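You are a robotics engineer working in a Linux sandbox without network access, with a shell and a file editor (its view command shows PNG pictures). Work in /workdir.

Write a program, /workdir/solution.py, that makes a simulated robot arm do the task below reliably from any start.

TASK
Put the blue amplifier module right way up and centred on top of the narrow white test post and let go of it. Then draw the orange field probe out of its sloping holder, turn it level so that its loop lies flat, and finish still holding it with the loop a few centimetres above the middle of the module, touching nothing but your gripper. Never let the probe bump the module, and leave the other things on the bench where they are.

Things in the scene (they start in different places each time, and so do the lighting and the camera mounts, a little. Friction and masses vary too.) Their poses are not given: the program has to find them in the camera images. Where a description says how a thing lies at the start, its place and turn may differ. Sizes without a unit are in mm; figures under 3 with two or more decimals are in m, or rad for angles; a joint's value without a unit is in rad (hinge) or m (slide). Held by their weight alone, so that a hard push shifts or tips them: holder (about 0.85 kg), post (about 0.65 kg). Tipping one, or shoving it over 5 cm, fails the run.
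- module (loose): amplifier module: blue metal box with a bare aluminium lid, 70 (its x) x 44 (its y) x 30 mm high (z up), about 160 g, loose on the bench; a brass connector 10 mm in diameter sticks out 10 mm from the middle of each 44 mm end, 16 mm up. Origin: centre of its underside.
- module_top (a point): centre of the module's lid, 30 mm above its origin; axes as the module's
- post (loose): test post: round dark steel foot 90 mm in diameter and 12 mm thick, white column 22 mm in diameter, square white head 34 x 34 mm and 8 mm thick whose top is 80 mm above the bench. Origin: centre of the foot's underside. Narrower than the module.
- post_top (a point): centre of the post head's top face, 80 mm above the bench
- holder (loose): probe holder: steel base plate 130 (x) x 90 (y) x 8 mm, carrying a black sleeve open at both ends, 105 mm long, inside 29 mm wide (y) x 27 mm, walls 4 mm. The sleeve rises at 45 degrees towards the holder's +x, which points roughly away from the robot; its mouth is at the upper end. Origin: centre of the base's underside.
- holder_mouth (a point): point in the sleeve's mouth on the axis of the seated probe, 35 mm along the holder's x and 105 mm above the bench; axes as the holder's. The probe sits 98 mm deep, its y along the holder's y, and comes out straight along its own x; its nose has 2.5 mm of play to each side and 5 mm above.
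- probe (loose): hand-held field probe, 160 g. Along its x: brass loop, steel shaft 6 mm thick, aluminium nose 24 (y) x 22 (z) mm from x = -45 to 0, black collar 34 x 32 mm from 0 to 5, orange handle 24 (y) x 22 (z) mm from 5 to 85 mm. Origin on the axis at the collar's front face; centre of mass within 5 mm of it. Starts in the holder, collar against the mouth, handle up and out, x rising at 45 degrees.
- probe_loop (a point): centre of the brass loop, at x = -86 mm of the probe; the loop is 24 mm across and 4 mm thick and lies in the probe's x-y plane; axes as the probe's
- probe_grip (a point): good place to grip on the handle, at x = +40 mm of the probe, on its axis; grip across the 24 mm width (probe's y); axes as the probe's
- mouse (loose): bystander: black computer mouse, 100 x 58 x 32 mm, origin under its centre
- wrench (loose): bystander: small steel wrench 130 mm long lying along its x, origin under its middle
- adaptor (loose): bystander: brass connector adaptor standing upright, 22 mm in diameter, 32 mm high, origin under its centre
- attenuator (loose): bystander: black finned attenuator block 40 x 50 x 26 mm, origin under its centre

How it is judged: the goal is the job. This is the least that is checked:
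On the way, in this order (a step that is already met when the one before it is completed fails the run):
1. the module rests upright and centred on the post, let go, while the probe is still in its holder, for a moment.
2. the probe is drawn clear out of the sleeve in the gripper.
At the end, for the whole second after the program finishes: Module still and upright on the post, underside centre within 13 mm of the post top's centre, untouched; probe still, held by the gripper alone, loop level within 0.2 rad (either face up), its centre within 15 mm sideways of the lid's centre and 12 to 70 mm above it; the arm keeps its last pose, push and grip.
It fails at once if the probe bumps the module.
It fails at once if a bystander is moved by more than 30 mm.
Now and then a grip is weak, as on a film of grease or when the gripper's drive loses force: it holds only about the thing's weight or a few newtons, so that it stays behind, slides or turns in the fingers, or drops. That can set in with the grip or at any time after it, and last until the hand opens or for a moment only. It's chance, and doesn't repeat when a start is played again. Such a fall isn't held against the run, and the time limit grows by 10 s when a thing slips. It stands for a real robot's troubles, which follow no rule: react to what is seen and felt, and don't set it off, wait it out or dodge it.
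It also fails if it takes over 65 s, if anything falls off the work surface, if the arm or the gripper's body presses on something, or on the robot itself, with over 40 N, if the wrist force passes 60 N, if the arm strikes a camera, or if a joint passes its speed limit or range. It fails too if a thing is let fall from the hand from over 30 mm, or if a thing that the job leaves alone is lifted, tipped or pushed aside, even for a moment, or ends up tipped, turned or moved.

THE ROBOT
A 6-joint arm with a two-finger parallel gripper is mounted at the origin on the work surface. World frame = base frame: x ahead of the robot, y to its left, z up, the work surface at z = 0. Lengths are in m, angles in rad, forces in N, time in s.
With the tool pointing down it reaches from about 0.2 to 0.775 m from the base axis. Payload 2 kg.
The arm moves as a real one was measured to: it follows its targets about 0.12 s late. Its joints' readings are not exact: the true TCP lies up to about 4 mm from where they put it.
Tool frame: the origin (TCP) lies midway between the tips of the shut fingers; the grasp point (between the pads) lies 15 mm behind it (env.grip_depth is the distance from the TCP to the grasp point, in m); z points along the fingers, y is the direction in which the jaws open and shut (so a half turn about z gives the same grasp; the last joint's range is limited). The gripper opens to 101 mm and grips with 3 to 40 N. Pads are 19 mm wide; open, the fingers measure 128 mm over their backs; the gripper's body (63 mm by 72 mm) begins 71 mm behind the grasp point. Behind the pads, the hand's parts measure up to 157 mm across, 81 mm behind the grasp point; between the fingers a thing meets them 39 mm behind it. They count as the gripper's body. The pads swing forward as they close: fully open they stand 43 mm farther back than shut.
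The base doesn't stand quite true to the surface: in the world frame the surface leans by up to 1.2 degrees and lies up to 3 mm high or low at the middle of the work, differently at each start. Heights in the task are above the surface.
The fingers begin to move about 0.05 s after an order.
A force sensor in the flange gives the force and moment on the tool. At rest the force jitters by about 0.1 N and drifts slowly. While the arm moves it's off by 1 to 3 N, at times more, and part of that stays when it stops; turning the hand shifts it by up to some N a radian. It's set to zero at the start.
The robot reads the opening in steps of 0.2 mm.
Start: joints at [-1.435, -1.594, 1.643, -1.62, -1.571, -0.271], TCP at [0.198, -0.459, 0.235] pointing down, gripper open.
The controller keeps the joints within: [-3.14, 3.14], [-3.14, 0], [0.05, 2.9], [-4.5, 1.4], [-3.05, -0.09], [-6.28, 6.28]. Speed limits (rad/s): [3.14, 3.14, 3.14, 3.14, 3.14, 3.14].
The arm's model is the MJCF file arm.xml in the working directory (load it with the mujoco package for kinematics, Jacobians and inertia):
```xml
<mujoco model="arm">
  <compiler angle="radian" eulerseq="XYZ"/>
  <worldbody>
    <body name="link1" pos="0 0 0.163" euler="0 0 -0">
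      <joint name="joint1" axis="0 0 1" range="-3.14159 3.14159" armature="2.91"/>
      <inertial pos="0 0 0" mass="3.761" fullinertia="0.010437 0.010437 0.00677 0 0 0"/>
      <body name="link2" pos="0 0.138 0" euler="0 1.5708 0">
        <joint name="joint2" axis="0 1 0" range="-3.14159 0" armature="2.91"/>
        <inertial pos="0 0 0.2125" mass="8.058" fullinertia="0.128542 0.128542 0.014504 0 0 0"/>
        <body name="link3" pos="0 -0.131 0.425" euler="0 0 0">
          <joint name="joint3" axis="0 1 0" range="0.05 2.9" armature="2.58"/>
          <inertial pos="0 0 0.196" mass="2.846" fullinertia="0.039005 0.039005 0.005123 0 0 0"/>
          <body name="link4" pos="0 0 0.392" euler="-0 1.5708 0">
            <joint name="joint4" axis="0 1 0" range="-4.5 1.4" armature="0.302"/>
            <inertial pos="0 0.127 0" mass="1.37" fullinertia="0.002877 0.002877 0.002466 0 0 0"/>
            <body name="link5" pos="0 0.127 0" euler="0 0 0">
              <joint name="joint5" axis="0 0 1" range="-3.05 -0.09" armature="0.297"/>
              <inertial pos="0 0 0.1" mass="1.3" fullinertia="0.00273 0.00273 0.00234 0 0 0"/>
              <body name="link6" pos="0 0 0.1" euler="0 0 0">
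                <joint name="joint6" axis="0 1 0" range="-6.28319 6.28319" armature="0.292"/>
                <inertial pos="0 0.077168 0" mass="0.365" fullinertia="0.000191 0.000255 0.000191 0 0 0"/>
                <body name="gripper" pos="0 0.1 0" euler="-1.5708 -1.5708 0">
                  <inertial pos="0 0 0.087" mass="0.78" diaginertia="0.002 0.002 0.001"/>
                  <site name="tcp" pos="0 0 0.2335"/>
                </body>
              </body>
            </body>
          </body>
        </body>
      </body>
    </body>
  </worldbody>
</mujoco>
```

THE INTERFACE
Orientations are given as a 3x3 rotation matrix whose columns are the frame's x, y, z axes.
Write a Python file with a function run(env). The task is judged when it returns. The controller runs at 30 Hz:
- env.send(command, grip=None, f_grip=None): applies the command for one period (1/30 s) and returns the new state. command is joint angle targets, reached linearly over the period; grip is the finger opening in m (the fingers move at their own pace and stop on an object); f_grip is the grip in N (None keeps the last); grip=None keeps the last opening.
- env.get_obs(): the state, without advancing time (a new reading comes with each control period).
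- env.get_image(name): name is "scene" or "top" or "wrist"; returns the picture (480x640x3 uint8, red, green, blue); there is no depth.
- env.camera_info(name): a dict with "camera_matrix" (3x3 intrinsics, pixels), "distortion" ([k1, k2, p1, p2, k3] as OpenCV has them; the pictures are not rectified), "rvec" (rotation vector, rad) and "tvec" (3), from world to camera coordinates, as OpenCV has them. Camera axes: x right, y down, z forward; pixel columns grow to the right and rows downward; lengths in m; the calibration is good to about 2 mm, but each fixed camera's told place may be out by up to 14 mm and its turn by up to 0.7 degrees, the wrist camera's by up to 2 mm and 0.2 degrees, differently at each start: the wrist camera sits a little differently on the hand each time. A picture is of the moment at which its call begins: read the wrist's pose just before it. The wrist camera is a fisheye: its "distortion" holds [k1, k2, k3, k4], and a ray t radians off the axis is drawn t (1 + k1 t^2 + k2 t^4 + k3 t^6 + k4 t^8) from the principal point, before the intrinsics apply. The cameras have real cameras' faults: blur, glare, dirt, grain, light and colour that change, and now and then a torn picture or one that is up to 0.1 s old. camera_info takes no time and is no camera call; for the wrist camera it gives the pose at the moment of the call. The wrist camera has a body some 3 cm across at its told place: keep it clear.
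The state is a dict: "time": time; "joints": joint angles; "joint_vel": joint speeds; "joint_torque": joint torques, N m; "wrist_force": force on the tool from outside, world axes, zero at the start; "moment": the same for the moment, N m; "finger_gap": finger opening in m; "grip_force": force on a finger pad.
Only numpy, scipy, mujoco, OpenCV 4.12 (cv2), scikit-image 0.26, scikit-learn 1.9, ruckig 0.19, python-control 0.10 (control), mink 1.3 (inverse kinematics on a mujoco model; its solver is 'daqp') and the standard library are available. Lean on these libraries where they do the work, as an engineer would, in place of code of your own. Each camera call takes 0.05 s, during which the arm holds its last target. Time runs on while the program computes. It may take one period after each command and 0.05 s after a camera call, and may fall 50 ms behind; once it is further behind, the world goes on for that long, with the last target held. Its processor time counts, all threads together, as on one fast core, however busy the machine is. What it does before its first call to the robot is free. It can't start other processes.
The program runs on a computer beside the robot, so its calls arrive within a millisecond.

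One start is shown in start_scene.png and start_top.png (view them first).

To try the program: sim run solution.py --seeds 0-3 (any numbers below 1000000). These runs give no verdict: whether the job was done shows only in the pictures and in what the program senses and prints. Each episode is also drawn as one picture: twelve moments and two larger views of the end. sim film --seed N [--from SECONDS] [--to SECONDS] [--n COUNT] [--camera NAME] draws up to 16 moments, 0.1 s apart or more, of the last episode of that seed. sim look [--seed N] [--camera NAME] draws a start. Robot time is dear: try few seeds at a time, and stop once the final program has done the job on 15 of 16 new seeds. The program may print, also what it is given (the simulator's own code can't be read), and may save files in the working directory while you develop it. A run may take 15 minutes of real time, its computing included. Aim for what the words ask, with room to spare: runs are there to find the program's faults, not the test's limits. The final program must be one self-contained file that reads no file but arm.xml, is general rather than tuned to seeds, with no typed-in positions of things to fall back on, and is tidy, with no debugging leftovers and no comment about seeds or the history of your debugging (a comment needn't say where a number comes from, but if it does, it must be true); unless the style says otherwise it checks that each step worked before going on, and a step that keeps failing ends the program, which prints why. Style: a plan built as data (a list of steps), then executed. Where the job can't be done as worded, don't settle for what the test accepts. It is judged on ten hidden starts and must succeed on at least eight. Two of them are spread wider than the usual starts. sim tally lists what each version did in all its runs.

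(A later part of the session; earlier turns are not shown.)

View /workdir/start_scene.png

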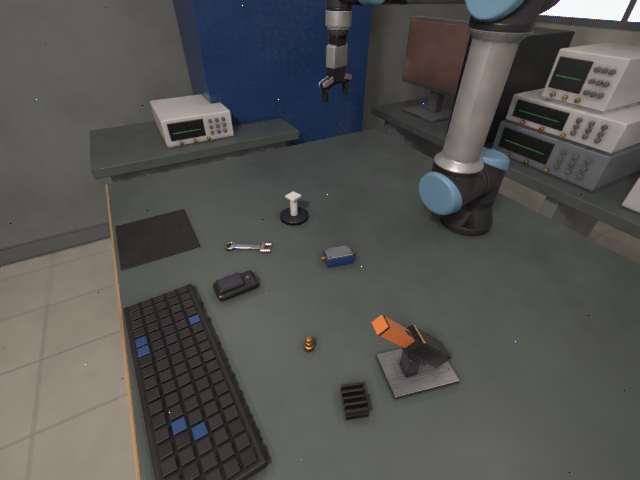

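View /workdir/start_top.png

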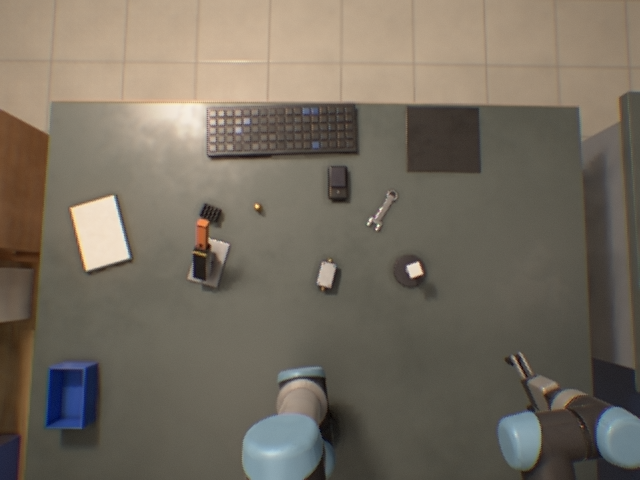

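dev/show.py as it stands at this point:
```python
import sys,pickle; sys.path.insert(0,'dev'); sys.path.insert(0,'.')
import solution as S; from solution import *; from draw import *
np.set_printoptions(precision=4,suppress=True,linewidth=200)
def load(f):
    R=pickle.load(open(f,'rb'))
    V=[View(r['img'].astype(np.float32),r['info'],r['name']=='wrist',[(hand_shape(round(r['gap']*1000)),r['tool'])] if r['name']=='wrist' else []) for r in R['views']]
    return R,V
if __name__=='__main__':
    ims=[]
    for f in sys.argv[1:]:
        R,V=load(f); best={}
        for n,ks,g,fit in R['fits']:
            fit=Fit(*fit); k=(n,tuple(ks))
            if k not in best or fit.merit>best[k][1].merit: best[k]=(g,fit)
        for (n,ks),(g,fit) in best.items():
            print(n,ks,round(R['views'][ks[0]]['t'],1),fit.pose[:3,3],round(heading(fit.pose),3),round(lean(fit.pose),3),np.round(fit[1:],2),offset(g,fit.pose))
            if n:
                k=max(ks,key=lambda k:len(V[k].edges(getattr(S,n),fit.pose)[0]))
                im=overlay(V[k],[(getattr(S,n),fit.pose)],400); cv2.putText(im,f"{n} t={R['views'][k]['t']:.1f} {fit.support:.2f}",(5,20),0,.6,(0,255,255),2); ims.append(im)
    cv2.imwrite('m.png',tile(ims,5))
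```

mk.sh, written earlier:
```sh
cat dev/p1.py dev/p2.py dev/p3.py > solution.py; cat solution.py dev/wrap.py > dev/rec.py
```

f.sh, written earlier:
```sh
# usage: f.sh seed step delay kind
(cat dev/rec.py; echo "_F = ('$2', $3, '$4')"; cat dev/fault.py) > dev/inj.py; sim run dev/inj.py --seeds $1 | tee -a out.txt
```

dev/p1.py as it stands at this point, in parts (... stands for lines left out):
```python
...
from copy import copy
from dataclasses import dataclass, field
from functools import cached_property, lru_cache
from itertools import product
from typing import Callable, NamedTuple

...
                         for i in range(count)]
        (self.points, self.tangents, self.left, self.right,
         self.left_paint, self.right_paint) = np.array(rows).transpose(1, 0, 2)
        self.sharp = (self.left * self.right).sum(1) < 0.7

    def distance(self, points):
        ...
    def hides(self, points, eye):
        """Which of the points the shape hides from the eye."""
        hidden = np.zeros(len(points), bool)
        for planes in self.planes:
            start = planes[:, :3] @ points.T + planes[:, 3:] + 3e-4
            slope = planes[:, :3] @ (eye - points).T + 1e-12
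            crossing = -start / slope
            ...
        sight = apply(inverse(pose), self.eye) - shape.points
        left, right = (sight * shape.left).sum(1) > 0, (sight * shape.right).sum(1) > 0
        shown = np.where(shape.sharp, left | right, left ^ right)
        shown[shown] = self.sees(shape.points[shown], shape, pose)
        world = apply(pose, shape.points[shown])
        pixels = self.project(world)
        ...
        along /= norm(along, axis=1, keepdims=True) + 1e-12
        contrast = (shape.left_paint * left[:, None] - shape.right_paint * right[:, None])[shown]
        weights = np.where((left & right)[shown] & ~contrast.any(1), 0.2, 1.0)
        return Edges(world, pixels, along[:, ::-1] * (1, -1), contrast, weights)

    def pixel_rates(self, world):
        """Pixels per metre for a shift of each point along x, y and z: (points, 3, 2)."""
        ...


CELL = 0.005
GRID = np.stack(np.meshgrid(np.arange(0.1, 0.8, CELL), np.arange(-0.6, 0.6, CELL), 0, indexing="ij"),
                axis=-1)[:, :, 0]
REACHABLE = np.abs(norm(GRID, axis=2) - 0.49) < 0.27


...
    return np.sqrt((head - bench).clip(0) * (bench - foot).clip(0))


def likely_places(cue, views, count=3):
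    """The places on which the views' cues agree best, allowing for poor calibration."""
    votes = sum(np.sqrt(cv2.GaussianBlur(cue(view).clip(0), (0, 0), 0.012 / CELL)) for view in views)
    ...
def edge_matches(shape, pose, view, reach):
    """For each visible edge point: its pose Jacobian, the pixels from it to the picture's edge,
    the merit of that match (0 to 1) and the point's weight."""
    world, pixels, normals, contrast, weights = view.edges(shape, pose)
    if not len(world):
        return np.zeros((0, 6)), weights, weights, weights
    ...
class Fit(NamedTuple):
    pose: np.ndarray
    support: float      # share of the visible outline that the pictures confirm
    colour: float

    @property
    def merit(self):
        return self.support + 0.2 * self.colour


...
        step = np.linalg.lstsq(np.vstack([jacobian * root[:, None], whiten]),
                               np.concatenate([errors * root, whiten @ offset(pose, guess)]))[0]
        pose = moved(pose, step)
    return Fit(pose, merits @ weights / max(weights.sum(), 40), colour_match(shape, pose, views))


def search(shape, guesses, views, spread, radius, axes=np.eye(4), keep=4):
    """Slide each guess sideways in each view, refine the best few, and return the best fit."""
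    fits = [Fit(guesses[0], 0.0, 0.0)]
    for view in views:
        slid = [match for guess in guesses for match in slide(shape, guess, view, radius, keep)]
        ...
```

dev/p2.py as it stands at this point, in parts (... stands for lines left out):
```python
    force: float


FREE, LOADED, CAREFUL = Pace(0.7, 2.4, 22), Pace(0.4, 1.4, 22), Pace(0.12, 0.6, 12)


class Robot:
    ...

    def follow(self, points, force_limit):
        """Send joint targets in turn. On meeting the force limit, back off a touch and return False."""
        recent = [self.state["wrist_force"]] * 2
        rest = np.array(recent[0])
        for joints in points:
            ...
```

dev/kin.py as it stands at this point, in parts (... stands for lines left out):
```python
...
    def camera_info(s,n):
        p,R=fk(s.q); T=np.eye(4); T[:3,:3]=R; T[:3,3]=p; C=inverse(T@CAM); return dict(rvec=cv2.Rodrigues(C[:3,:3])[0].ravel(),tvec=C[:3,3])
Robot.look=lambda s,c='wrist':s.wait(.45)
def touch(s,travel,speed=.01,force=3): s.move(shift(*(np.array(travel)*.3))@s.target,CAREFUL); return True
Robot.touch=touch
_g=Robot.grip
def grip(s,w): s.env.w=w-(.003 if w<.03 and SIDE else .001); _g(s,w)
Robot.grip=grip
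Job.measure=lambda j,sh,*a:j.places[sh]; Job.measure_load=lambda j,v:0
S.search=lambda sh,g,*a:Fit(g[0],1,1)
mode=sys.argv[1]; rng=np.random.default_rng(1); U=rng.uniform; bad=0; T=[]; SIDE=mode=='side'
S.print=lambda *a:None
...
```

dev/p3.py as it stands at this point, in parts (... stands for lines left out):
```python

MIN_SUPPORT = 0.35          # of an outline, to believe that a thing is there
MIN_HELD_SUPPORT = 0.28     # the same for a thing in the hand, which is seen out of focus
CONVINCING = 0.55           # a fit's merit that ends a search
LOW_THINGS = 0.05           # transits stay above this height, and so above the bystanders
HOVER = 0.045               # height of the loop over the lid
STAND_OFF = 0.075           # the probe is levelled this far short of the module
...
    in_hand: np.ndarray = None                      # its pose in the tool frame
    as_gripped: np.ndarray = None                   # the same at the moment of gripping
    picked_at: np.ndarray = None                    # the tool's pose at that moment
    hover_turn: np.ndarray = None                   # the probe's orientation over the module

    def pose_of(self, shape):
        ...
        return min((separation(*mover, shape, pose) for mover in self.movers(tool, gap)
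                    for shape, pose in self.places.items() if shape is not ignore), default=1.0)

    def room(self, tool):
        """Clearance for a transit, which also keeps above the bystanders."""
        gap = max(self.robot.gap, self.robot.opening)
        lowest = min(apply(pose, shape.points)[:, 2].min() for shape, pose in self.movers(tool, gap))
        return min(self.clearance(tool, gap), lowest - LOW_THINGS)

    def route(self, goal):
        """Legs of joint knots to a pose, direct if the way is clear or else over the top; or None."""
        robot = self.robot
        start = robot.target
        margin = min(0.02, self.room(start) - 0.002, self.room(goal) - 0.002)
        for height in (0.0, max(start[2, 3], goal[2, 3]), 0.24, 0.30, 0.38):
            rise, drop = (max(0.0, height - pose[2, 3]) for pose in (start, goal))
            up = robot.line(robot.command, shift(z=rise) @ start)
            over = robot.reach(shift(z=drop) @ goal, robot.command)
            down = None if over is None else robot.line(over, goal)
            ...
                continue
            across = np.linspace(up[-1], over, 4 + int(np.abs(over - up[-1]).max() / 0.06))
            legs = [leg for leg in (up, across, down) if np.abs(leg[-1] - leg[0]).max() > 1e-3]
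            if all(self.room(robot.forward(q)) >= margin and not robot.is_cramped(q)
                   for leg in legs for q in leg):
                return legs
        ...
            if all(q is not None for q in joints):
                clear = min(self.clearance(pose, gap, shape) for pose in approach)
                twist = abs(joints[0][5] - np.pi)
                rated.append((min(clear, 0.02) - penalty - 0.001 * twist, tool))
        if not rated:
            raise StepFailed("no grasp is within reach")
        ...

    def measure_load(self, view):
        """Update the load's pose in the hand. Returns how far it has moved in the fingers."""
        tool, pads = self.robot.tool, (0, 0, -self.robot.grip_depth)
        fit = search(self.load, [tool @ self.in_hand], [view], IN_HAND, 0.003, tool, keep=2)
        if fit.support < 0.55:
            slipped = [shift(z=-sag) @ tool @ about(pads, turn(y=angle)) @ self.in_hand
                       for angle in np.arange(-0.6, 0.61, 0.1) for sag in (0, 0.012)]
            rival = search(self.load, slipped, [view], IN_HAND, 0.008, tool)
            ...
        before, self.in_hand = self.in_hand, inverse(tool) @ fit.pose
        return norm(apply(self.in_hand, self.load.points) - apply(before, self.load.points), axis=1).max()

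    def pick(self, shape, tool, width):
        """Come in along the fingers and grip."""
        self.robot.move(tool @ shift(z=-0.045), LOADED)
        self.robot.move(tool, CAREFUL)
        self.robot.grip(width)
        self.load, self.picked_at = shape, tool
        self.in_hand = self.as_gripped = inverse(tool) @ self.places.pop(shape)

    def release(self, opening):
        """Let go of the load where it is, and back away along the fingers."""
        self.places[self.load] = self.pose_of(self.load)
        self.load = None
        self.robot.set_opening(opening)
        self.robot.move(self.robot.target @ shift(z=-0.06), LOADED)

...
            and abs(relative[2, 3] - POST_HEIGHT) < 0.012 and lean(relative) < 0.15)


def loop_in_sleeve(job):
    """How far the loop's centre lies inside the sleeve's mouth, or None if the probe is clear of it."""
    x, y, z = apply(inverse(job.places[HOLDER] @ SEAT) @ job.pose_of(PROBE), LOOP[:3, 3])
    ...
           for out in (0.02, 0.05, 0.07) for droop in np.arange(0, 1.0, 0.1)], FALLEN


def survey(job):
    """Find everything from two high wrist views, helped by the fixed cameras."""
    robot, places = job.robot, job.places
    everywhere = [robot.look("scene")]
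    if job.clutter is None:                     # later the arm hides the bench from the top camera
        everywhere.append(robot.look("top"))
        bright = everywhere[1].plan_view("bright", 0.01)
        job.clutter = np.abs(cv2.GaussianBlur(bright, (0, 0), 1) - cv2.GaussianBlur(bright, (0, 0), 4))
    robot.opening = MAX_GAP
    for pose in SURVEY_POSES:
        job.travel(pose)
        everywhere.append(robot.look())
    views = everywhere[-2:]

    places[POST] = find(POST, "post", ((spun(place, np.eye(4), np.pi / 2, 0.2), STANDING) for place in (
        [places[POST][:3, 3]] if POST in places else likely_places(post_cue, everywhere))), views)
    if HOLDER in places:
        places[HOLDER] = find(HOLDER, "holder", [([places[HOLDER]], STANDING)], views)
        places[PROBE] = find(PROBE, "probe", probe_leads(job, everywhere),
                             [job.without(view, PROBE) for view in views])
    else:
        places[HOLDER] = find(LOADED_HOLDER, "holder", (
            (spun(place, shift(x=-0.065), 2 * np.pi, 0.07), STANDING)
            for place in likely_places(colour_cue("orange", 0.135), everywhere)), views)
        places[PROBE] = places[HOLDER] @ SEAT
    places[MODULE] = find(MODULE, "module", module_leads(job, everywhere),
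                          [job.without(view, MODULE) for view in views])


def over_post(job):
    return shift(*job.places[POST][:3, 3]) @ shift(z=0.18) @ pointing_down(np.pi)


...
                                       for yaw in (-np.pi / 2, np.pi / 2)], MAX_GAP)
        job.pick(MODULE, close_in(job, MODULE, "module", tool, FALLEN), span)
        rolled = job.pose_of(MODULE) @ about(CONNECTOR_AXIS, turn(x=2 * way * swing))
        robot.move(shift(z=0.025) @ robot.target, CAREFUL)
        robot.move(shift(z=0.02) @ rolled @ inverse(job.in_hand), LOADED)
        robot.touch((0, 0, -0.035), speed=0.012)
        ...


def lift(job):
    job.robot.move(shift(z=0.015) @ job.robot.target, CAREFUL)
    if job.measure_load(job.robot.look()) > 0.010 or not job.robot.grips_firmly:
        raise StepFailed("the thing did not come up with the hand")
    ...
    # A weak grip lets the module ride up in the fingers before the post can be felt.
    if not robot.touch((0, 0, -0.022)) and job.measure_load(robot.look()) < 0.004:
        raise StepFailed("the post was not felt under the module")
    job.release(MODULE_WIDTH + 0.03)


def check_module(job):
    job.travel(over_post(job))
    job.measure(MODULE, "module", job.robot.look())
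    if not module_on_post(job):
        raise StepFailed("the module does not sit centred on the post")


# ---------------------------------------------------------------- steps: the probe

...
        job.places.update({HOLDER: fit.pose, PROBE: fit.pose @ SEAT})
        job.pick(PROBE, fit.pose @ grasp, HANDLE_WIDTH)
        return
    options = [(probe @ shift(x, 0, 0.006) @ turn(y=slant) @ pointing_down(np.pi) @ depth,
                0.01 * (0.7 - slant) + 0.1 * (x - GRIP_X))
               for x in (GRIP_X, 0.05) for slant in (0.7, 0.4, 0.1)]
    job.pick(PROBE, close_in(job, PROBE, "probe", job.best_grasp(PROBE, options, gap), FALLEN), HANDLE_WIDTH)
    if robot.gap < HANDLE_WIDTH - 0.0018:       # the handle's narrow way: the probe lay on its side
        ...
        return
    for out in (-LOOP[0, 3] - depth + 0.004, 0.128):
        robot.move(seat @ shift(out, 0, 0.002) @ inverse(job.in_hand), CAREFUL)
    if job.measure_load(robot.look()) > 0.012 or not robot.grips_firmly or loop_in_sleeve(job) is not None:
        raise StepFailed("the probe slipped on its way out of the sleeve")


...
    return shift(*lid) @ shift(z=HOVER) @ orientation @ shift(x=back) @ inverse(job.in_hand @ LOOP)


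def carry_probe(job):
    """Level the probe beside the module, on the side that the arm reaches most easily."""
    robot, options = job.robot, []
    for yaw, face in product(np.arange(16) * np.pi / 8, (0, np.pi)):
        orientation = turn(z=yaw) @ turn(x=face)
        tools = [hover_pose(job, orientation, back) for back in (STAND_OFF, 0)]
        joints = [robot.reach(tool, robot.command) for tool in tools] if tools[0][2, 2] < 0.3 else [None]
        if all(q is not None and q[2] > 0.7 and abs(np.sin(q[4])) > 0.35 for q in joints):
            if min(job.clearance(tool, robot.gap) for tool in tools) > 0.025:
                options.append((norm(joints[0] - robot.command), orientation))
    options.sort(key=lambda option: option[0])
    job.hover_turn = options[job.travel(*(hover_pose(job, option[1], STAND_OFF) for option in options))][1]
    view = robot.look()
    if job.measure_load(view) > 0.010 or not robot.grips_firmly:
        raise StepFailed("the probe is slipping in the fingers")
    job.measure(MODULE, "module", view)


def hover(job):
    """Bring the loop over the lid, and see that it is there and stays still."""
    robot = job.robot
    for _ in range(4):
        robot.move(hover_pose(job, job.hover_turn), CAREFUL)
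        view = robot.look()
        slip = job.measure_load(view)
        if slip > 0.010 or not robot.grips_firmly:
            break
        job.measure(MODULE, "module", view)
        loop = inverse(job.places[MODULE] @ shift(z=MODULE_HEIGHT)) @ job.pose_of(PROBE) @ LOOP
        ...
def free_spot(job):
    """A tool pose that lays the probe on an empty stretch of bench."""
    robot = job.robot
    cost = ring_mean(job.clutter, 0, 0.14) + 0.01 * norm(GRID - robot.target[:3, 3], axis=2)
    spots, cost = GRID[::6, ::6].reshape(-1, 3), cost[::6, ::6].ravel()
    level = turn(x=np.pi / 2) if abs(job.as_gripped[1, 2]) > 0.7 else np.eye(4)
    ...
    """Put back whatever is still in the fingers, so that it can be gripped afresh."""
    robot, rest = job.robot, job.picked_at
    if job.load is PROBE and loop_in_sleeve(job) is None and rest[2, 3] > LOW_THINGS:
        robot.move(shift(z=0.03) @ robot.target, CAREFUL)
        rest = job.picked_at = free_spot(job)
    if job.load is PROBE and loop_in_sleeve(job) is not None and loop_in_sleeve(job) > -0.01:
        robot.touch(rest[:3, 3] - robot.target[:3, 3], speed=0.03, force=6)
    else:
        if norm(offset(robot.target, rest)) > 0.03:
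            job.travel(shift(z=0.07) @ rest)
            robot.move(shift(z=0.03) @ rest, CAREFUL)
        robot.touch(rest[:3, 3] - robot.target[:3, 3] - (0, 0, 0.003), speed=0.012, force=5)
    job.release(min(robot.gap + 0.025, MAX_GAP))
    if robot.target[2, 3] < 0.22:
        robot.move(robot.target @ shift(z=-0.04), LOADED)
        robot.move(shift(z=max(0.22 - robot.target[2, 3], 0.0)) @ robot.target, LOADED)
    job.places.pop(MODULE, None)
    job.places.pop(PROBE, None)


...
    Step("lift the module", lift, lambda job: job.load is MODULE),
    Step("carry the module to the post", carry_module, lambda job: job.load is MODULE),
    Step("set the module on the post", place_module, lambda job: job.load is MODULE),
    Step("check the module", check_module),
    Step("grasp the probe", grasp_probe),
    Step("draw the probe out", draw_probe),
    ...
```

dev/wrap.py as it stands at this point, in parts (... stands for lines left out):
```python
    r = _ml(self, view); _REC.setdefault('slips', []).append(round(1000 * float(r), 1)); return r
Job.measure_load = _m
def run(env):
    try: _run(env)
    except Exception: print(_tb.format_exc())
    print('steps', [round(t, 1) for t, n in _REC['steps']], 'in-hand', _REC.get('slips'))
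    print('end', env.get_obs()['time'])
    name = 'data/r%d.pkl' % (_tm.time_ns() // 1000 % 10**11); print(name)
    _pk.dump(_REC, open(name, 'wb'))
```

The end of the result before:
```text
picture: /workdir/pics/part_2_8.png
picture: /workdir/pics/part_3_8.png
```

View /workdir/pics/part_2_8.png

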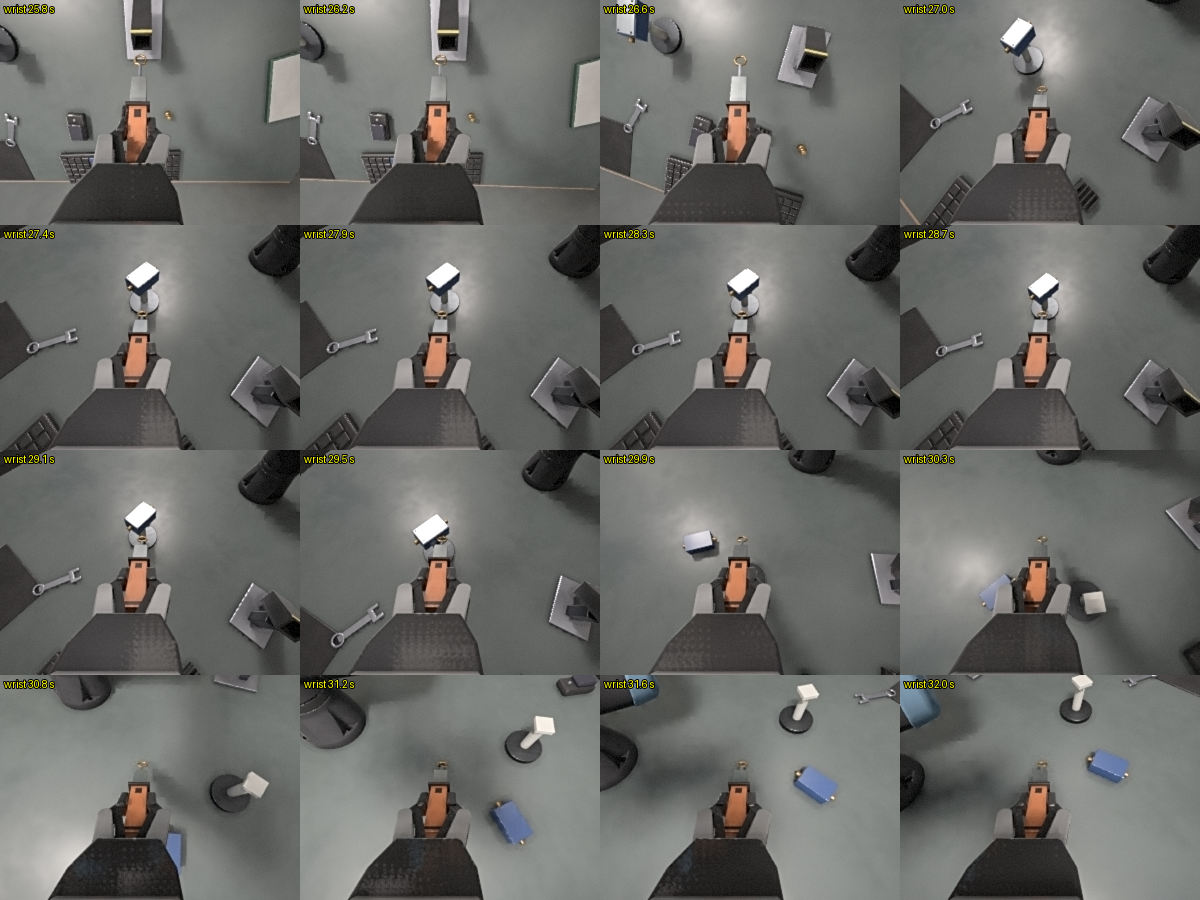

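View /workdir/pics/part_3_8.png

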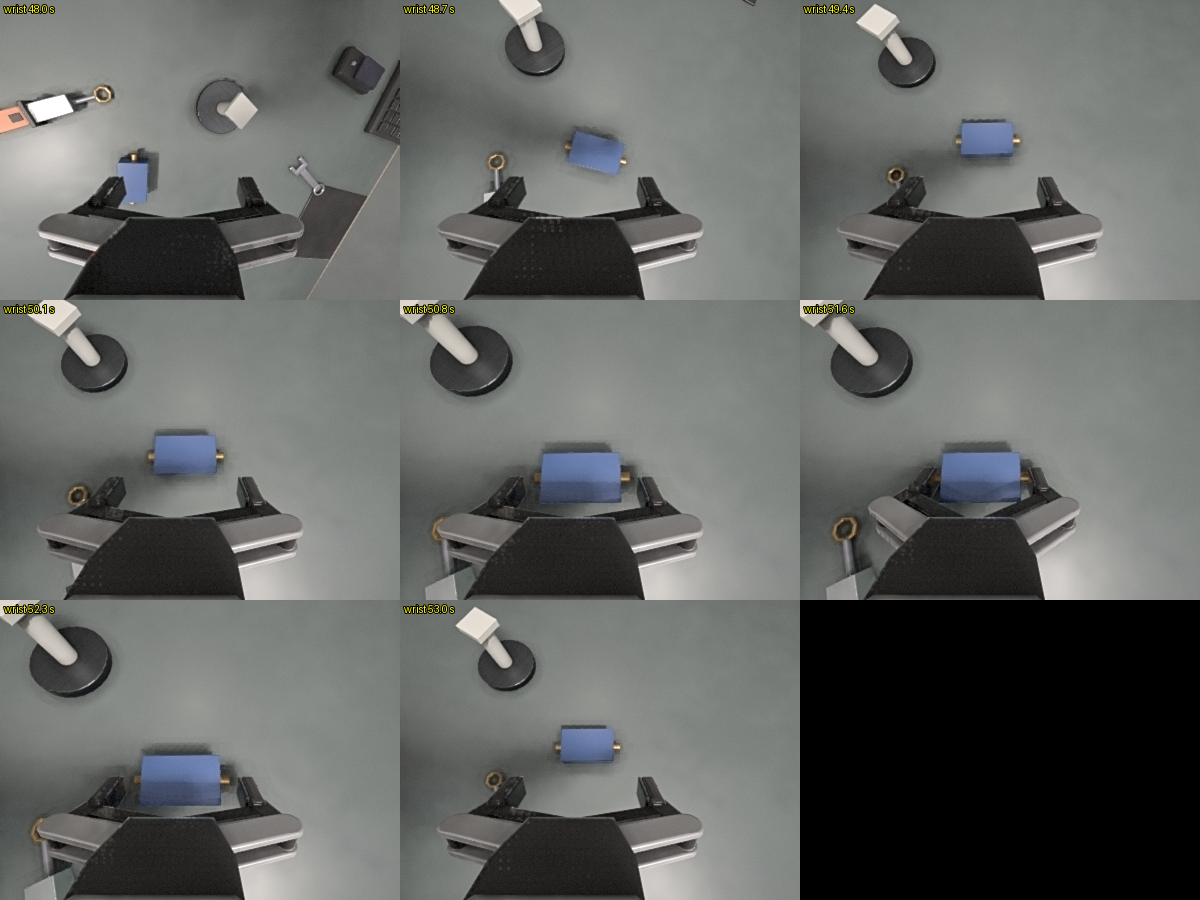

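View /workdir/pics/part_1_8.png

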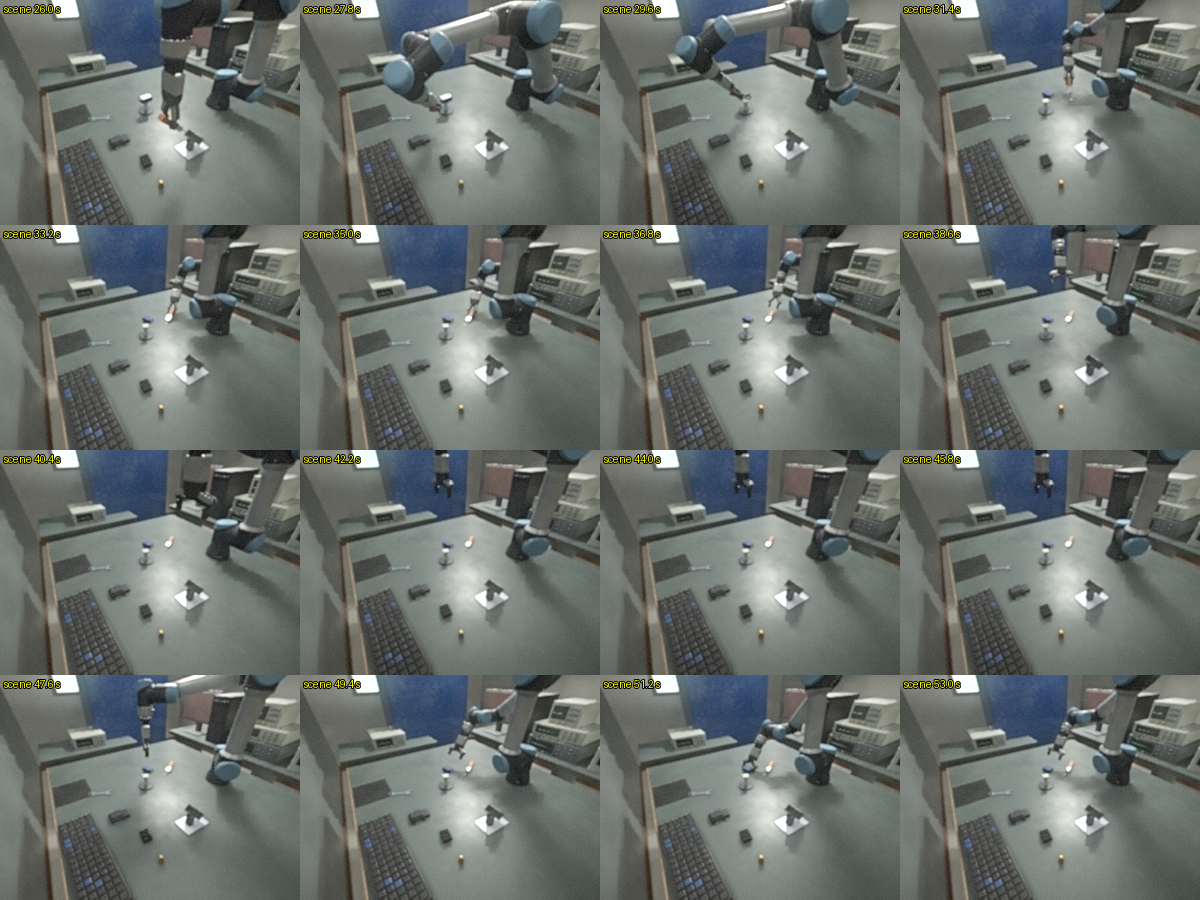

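```bash
cd /workdir; python - <<'E'
def rep(a,b,new):
    global s
    i=s.index(a); j=s.index(b,i); s=s[:i]+new+s[j:]
def sub(a,b):
    global s
    assert a in s,a; s=s.replace(a,b)
s=open('dev/p1.py').read()
sub("        self.sharp =","""        self.centres = np.array([part.mean(0) for part in parts])
        self.radii = np.array([norm(part - part.mean(0), axis=1).max() for part in parts])
        self.sharp =""")
sub('''        for planes in self.planes:
            start =''','''        if not len(points):
            return hidden
        middle = points.mean(0)
        off_sight = norm(np.cross(self.centres - eye, middle - eye), axis=1) / norm(middle - eye)
        for planes in compress(self.planes, off_sight < self.radii + norm(points - middle, axis=1).max()):
            start =''')
sub("import product","import compress, product")
sub("one paint\n","one paint\n    cover: float            # their share of the points that face the camera\n")
sub("        shown[shown] = self.sees","        facing = shown.sum()\n        shown[shown] = self.sees")
sub("contrast, weights)\n","contrast, weights, len(world) / facing)\n")
sub("contrast, weights = view.edges","contrast, weights, _ = view.edges")
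sub('''    colour: float

''','''    colour: float       # agreement of the swatches
    cover: float        # share of the outline that the best view shows

''')
sub("return self.support + 0.2 * self.colour","return self.support * min(1.0, 0.35 + self.cover) + 0.25 * self.colour")
sub("    return Fit(pose, merits @ weights / max(weights.sum(), 40), colour_match(shape, pose, views))","    return Fit(pose, merits @ weights / max(weights.sum(), 40), colour_match(shape, pose, views),\n               max(view.edges(shape, pose).cover for view in views))")
sub("Fit(guesses[0], 0.0, 0.0)","Fit(guesses[0], 0.0, 0.0, 0.0)")
sub("def likely_places",'''def clutter_map(views):
    """On GRID, 0 to 1: where most views show something other than bare bench."""
    maps = []
    for view in views:
        bright = view.plan_view("bright", 0.012)
        bench = cv2.medianBlur(np.clip(100 * bright, 0, 255).astype(np.uint8), 31) / 100
        maps.append(np.maximum(np.abs(bright - bench) / 0.2 - 0.5, view.plan_view("orange", 0.012)))
    return cv2.GaussianBlur(np.median(maps, axis=0).clip(0, 1), (0, 0), 0.7)


def cells(points):
    """Indices into GRID."""
    index = np.round((points[:, :2] - GRID[0, 0, :2]) / CELL).astype(int)
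    return tuple(index.clip(0, np.array(GRID.shape[:2]) - 1).T)


def likely_places''')
sub("np.arange(0.1, 0.8, CELL)","np.arange(0.1, 0.85, CELL)")
sub("np.abs(norm(GRID, axis=2) - 0.49) < 0.27","np.abs(norm(GRID, axis=2) - 0.5) < 0.28")
open('dev/p1.py','w').write(s)

s=open('dev/p2.py').read()
sub("FREE, LOADED, CAREFUL = Pace(0.7, 2.4, 22), Pace(0.4, 1.4, 22), Pace(0.12, 0.6, 12)","FREE, LOADED, CAREFUL = Pace(0.7, 2.4, 22), Pace(0.4, 1.4, 22), Pace(0.12, 0.6, 12)\nLIFTING = Pace(0.12, 0.6, 35)       # closing pads press a thing down, and lifting it ends that push")
rep("        recent = [self.state","        return True",'''        rest = np.array(self.state["wrist_force"])
        pressing = False
        for joints in points:
            before = np.array(self.state["joints"])
            self.send(joints)
            push = norm(self.state["wrist_force"] - rest)
            if push > force_limit and (pressing or push > force_limit + 3):
                self.send(before)
                self.wait(0.1)
                return False
            pressing = push > force_limit
''')
open('dev/p2.py','w').write(s)

s=open('dev/p3.py').read()
sub("CONVINCING = 0.55           # a fit's merit that ends a search\n","")
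sub("    hover_turn:","    disturbed: bool = False                         # whether things may have fallen since the start\n    module_checked: bool = False                    # whether it has been seen resting on the post\n    hover_turn:")
rep("    def room(","    def route",'''    def room(self, tool):
        """For a transit: the clearance, also of a probe that swings down, and the height to spare."""
        gap = max(self.robot.gap, self.robot.opening)
        lowest = min(apply(pose, shape.points)[:, 2].min() for shape, pose in self.movers(tool, gap))
        swung = [tool @ self.turned_in_hand(angle) for angle in (-0.3, -0.6)] if self.load is PROBE else []
        clear = min((separation(PROBE, pose, *other) for pose in swung for other in self.places.items()
                     if other[0] is MODULE), default=1.0)
        return np.array([self.clearance(tool, gap), clear, lowest - LOW_THINGS])

    def turned_in_hand(self, angle):
        """The load's pose in the hand after pivoting between the pads."""
        return about((0, 0, -self.robot.grip_depth), turn(y=angle)) @ self.in_hand

''')
sub("margin = min(0.02, self.room(start) - 0.002, self.room(goal) - 0.002)","margin = np.minimum(np.minimum(self.room(start), self.room(goal)) - 0.002, 0.02)")
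sub("all(self.room(robot.forward(q)) >= margin and","all(np.all(self.room(robot.forward(q)) >= margin) and")
sub("                rated.append((min(clear, 0.02) - penalty - 0.001 * twist, tool))","""                hand = apply(tool, hand_shape(round(1000 * gap)).points)
                crowding = self.clutter[cells(hand[hand[:, 2] < LOW_THINGS - 0.01])].sum()
                rated.append((min(clear, 0.02) - penalty - 0.001 * twist - 0.002 * crowding, tool))""")
sub("tool, pads = self.robot.tool, (0, 0, -self.robot.grip_depth)","tool = self.robot.tool")
rep("            slipped = [","            rival =",'''            slipped = [shift(z=-sag) @ tool @ self.turned_in_hand(angle)
                       for angle in np.arange(-0.9, 0.91, 0.075) for sag in (0, 0.012)]
''')
rep("    def pick(","        self.robot.grip(width)",'''    def pick(self, shape, tool, width):
        """Come in along the fingers and grip. Where a thing has fallen, feel the way in."""
        self.robot.move(tool @ shift(z=-0.04), LOADED)
        if not self.disturbed or tool[2, 3] > 0.1:
            self.robot.move(tool, CAREFUL)
        elif self.robot.touch(0.04 * tool[:3, 2], speed=0.02, force=4):
            if norm(offset(self.robot.target, tool)[:3]) > 0.005:
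                pads = apply(self.robot.target, [(0, side * (self.robot.gap / 2 + 0.007), 0) for side in (-1, 1)])
                self.clutter[norm(GRID[..., None, :2] - pads[:, :2], axis=3).min(2) < 0.012] = 1
                raise StepFailed("something is in the way of the fingers")
            tool = tool @ shift(z=-0.006)
            self.robot.move(tool, CAREFUL)
''')
sub('''def loop_in_sleeve''','''def check_probe_hold(job, view):
    """See that the pads still hold the handle firmly. Returns how far the probe has moved in them."""
    slip = job.measure_load(view)
    x, y, z = apply(inverse(job.in_hand), (0, 0, -job.robot.grip_depth))
    if not job.robot.grips_firmly:
        raise StepFailed("the grip has gone weak")
    if not 0.005 < x < 0.078 or np.hypot(y, z) > 0.018:
        raise StepFailed("the probe is sliding out of the fingers")
    return slip


def loop_in_sleeve''')
rep("def find(","def survey",'''def find(shape, name, leads, views, convincing=0.55):
    """The best fit among leads, the likeliest first. A lead is a spread and rival lists of guesses."""
    best = Fit(None, 0.0, 0.0, 0.0)
    for spread, *rivals in leads:
        fits = [search(shape, guesses, views, spread, 0.04, keep=max(2, 4 // len(rivals)))
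                for guesses in rivals]
        best = max(best, *fits, key=lambda fit: fit.merit)
        if best.merit > convincing:
            break
    if best.support < MIN_SUPPORT:
        raise StepFailed(f"the {name} is not to be seen")
    return best.pose


def module_leads(job, views):
    def lying(place, roll, height, span):
        return spun(place, shift(z=height / 2) @ turn(x=roll) @ shift(z=-MODULE_HEIGHT / 2), span, 0.13)

    spread = FALLEN if job.disturbed else STANDING
    if job.disturbed:
        yield STANDING, spun(job.places[POST][:3, 3], shift(z=POST_HEIGHT), np.pi, 0.13)
    blue, bright = (likely_places(cue, views) for cue in (colour_cue("blue", 0.02), lid_cue))
    for number, place in enumerate(blue):
        yield spread, lying(place, 0, MODULE_HEIGHT, np.pi)
        yield spread, lying(place, np.pi / 2, MODULE_WIDTH, 2 * np.pi), lying(place, np.pi, MODULE_HEIGHT, np.pi)
        for lid in bright[number:number + 1]:
            yield spread, lying(lid, 0, MODULE_HEIGHT, np.pi)


def probe_leads(job, views):
    seat = job.places[HOLDER] @ SEAT
    yield STANDING, [seat]
    for place in likely_places(colour_cue("orange", 0.015), views, 2):
        for height, pitch in ((0.017, 0.05), (0.025, -0.2), (0.035, 0.25)):
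            guesses = spun(place, shift(-0.045, 0, height) @ turn(y=pitch), 2 * np.pi, 0.08)
            yield FALLEN, guesses[:len(guesses) // 2], guesses[len(guesses) // 2:]
        yield FALLEN, [seat @ about((0, 0, -0.008), turn(y=droop)) @ shift(x=out)
                       for out in (0.02, 0.05, 0.07) for droop in np.arange(0, 1.0, 0.1)]


''')
rep("def survey","def over_post",'''def survey(job):
    """Find everything from two high wrist views, helped by the fixed cameras."""
    robot, places = job.robot, job.places
    first = HOLDER not in places
    fixed = [robot.look(camera) for camera in (("scene", "top") if first else ("scene",))]
    robot.opening, views = MAX_GAP, []
    for pose in SURVEY_POSES[::1 if first or robot.target[1, 3] > 0 else -1]:
        job.travel(pose)
        views.append(robot.look())

    if first:
        leads = ((STANDING, spun(place, np.eye(4), np.pi / 2, 0.2))
                 for place in likely_places(post_cue, fixed + views))
        places[POST] = find(POST, "post", leads, views)
        leads = ((STANDING, spun(place, shift(x=-0.065), 2 * np.pi, 0.07))
                 for place in likely_places(colour_cue("orange", 0.135), fixed + views))
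        places[HOLDER] = find(LOADED_HOLDER, "holder", leads, views, 0.45)
        places[PROBE] = places[HOLDER] @ SEAT
        job.clutter = clutter_map(views + fixed[1:])
    else:
        for shape, name in ((POST, "post"), (HOLDER, "holder")):
            places[shape] = find(shape, name, [(STANDING, [places[shape]])], views)
        places[PROBE] = find(PROBE, "probe", probe_leads(job, fixed + views),
                             [job.without(view, PROBE) for view in views], 0.62)
    places[MODULE] = find(MODULE, "module", module_leads(job, fixed + views),
                          [job.without(view, MODULE) for view in views], 0.62)
    if job.picked_at is None:
        job.clutter[norm(GRID[..., :2] - places[MODULE][:2, 3], axis=2) < 0.06] = 0


''')
sub("robot.move(shift(z=0.025) @ robot.target, CAREFUL)","robot.move(shift(z=0.025) @ robot.target, LIFTING)")
sub("job.robot.move(shift(z=0.015) @ job.robot.target, CAREFUL)","job.robot.move(shift(z=0.015) @ job.robot.target, LIFTING)")
sub("    job.release(MODULE_WIDTH + 0.03)\n","    job.release(MODULE_WIDTH + 0.03)\n    job.module_checked = False\n")
sub('centred on the post")\n','centred on the post")\n    job.module_checked = True\n')
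sub('Step("check the module", check_module),','Step("check the module", check_module, lambda job: not job.module_checked),')
sub('''    options = [(probe @ shift(x, 0, 0.006)''','''    gap = robot.opening = HANDLE_WIDTH + 0.016
    options = [(probe @ shift(x, 0, 0.006)''')
sub("0.01 * (0.7 - slant) + 0.1 * (x - GRIP_X))","0.01 * (0.7 - slant) + 0.1 * abs(x - GRIP_X))")
sub("for x in (GRIP_X, 0.05) for slant in (0.7, 0.4, 0.1)]","for x in (0.024, GRIP_X, 0.052, 0.07) for slant in (0.7, 0.4, 0.1, -0.3)]")
sub('''    if job.measure_load(robot.look()) > 0.012 or not robot.grips_firmly or loop_in_sleeve(job) is not None:
''','''    check_probe_hold(job, robot.look())
    if loop_in_sleeve(job) is not None:
''')
sub('''def carry_probe(job):
    """Level the probe beside the module, on the side that the arm reaches most easily."""
''','''def stand_off(job):
    """Hold the probe level beside the module, on the side that the arm reaches most easily."""
''')
rep("    view = robot.look()\n    if job.measure_load(view) > 0.010","def hover(",'''

def carry_probe(job):
    """A probe that has turned in the fingers is levelled afresh, and must then stay put."""
    for _ in range(3):
        stand_off(job)
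        view = job.robot.look()
        if check_probe_hold(job, view) < 0.008:
            job.measure(MODULE, "module", view)
            return
    raise StepFailed("the probe keeps slipping in the fingers")


''')
sub("""        slip = job.measure_load(view)
        if slip > 0.010 or not robot.grips_firmly:
""","""        slip = check_probe_hold(job, view)
        if slip > 0.010:
""")
sub("cost = ring_mean(job.clutter, 0, 0.14) + 0.01 *","cost = ring_mean(job.clutter, 0, 0.14) + 0.05 *")
sub("        robot.move(shift(z=0.03) @ robot.target, CAREFUL)\n        rest = job","        robot.move(shift(z=0.06) @ robot.target, LOADED)\n        rest = job")
sub("job.travel(shift(z=0.07) @ rest)","job.travel(shift(z=0.10) @ rest)")
sub("robot.move(shift(z=0.03) @ rest, CAREFUL)","robot.move(shift(z=0.02) @ rest, CAREFUL)")
sub("    job.places.pop(MODULE, None)\n","    job.disturbed = job.picked_at is not None\n    job.places.pop(MODULE, None)\n")
open('dev/p3.py','w').write(s)
s=open('dev/wrap.py').read()
rep("    try: _run(env)","    name =",'''    try: _run(env)
    except Exception: print(_tb.format_exc())
    finally: _save()
def _save():
    print('steps', [round(t, 1) for t, n in _REC['steps']], 'in-hand', _REC.get('slips'))
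''')
open('dev/wrap.py','w').write(s)
E
sh dev/mk.sh; sed -i 's/Fit(\*fit)/Fit(*(tuple(fit)+(1,))[:4])/; ' dev/show.py dev/reg.py; sed -i 's/Fit(g\[0\],1,1)/Fit(g[0],1,1,1)/' dev/kin.py
cat > dev/reg2.py <<'E'
"""Replay first survey and a later survey: reg2.py file scene_index"""
import sys,time; sys.path.insert(0,'dev')
from show import *
ims=[]
for f,k in zip(sys.argv[1::2],map(int,sys.argv[2::2])):
    R,V=load(f)
    class Rb:
        grip_depth=.015; target=np.eye(4)
        def look(s,c='wrist'): return next(s.it)
    rb=Rb(); rb.it=iter(V); job=Job(rb); job.travel=lambda *a:0
    survey(job); sf=S.search
    def se(sh,*a,**kw):
        t=time.process_time(); r=sf(sh,*a,**kw); print('  ',[n for n in ('POST','MODULE','HOLDER','PROBE') if getattr(S,n) is sh][0],r.pose[:3,3],round(heading(r.pose),2),round(lean(r.pose),2),np.round(r[1:],2),round(r.merit,2),round(time.process_time()-t,2)); return r
    S.search=se; rb.it=iter(V[k:]); job.picked_at=np.eye(4); job.disturbed=True; del job.places[MODULE],job.places[PROBE]; survey(job); S.search=sf
    for sh in (MODULE,PROBE): ims+=[overlay(v,[(sh,job.places[sh])]) for v in V[k+1:k+3]]
    ims.append(cv2.resize(cv2.cvtColor((job.clutter*255).astype(np.uint8),8),(400,400)))
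cv2.imwrite('m.png',tile(ims,5))
E
export OMP_NUM_THREADS=1 OPENBLAS_NUM_THREADS=1; python dev/reg2.py data/r19045355540.pkl 7 data/r19221301230.pkl 10; python dev/reg.py | cut -c1-150
```

View /workdir/m.png

```text
   POST [ 0.5589 -0.1795  0.011 ] 0.27 0.01 [0.52 0.   0.82] 0.52 0.94
   HOLDER [0.3379 0.2957 0.004 ] 0.23 0.01 [0.63 0.   0.8 ] 0.63 0.64
   PROBE [0.3705 0.3044 0.1042] 0.22 0.79 [0.81 1.   0.43] 0.88 0.37
   MODULE [ 0.5171 -0.1724  0.0885] 2.01 0.0 [0.16 0.26 0.93] 0.23 1.53
   MODULE [ 0.4558 -0.064   0.0013] 2.8 0.01 [0.17 0.22 0.96] 0.22 1.26
   MODULE [ 0.4581 -0.1093  0.0248] 2.81 1.62 [0.46 0.7  0.93] 0.64 1.21
   MODULE [ 0.4659 -0.0947  0.0305] 2.79 3.02 [0.45 0.23 0.73] 0.51 0.84
   POST [ 0.4992 -0.2787  0.0035] 0.4 0.01 [0.53 0.   0.77] 0.53 0.79
   HOLDER [0.5185 0.2849 0.0032] -0.17 0.02 [0.66 0.   0.92] 0.66 0.78
   PROBE [0.574  0.2376 0.108 ] -0.12 0.79 [0.16 0.1  0.82] 0.19 0.92
   PROBE [0.8108 0.1626 0.0185] 2.6 0.05 [0.61 0.48 0.31] 0.52 0.87
   PROBE [0.7258 0.2048 0.0206] -0.44 0.05 [0.56 0.89 0.82] 0.78 0.96
   MODULE [ 0.5032 -0.2777  0.084 ] -0.01 0.0 [0.71 0.92 0.93] 0.94 1.06
data/r17142294783.pkl | P0.62/0.0 L0.64/-0.6 M0.53/0.8 cpu 5.0
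data/r17405447048.pkl | P0.62/0.0 L0.64/-0.6 M0.53/0.8 cpu 5.1 | close 0.50 dz 1.1 lean 0.004 | hand 2.9 [ -0.6   1.8   1.1 -25.8] 0.70 | hand 2.3 [ -
data/r17986256434.pkl | P0.64/0.0 L0.64/-0.7 M0.53/0.8 cpu 5.1 | close 0.49 dz 0.8 lean 0.003 | hand 2.8 [ -0.7   1.8   1.1 -24.5] 0.71 | hand 2.1 [ -
data/r17987444951.pkl | P0.68/0.0 L0.69/-0.0 M0.60/0.9 cpu 5.1 | close 0.66 dz 2.4 lean 0.029 | hand 2.8 [ -1.   -0.6   1.1 -34.5] 0.75 | hand 3.3 [ -
data/r18097965071.pkl | P0.59/0.0 L0.57/0.9 M0.58/0.7 cpu 5.0 | close 0.64 dz 5.2 lean 0.009 | hand 1.5 [ 0.7  0.5 -1.  -0.6] 0.73 | hand 2.3 [ 1.2  0
data/r18102689333.pkl | P0.72/0.0 L0.67/0.7 M0.00/0.0 M0.01/0.0 M0.00/0.0 M0.52/0.8 cpu 5.7 | close 0.74 dz -2.1 lean 0.016 | hand 1.0 [ -0.1  -0.5   
data/r18111156048.pkl | P0.78/0.0 L0.68/0.8 M0.60/1.0 cpu 4.9 | close 0.70 dz -3.6 lean 0.019 | hand 3.1 [ 0.2 -2.7  0.3 -1.8] 0.76 | hand 5.1 [  0.7 
data/r18135532606.pkl | P0.66/0.0 L0.66/0.9 M0.49/0.9 cpu 5.0 | close 0.76 dz -2.3 lean 0.019 | hand 1.9 [ 0.1  1.6  0.2 -5.7] 0.78 | lost
data/r18193070772.pkl | P0.61/0.0 L0.61/1.0 M0.55/1.0 cpu 5.3 | close 0.72 dz 0.3 lean 0.003 | hand 1.3 [ -0.4   0.7   0.4 -11.8] 0.73 | hand 1.6 [ -0
data/r18217750134.pkl | P0.69/0.0 L0.68/-0.4 M0.53/0.8 cpu 4.8
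data/r19045355540.pkl | P0.53/0.0 P0.16/0.0 P0.23/0.0 L0.66/1.0 M0.54/0.8 cpu 6.3 | close 0.70 dz -3.4 lean 0.017 | hand 2.3 [-0.  -0.6  1.5 11.1] 0.7
data/r19221301230.pkl | P0.64/0.0 L0.63/1.0 M0.53/0.9 cpu 5.1 | close 0.72 dz -0.4 lean 0.009 | hand 1.6 [ -0.4   0.5  -0.5 -22.4] 0.77 | hand 0.7 [-0
```

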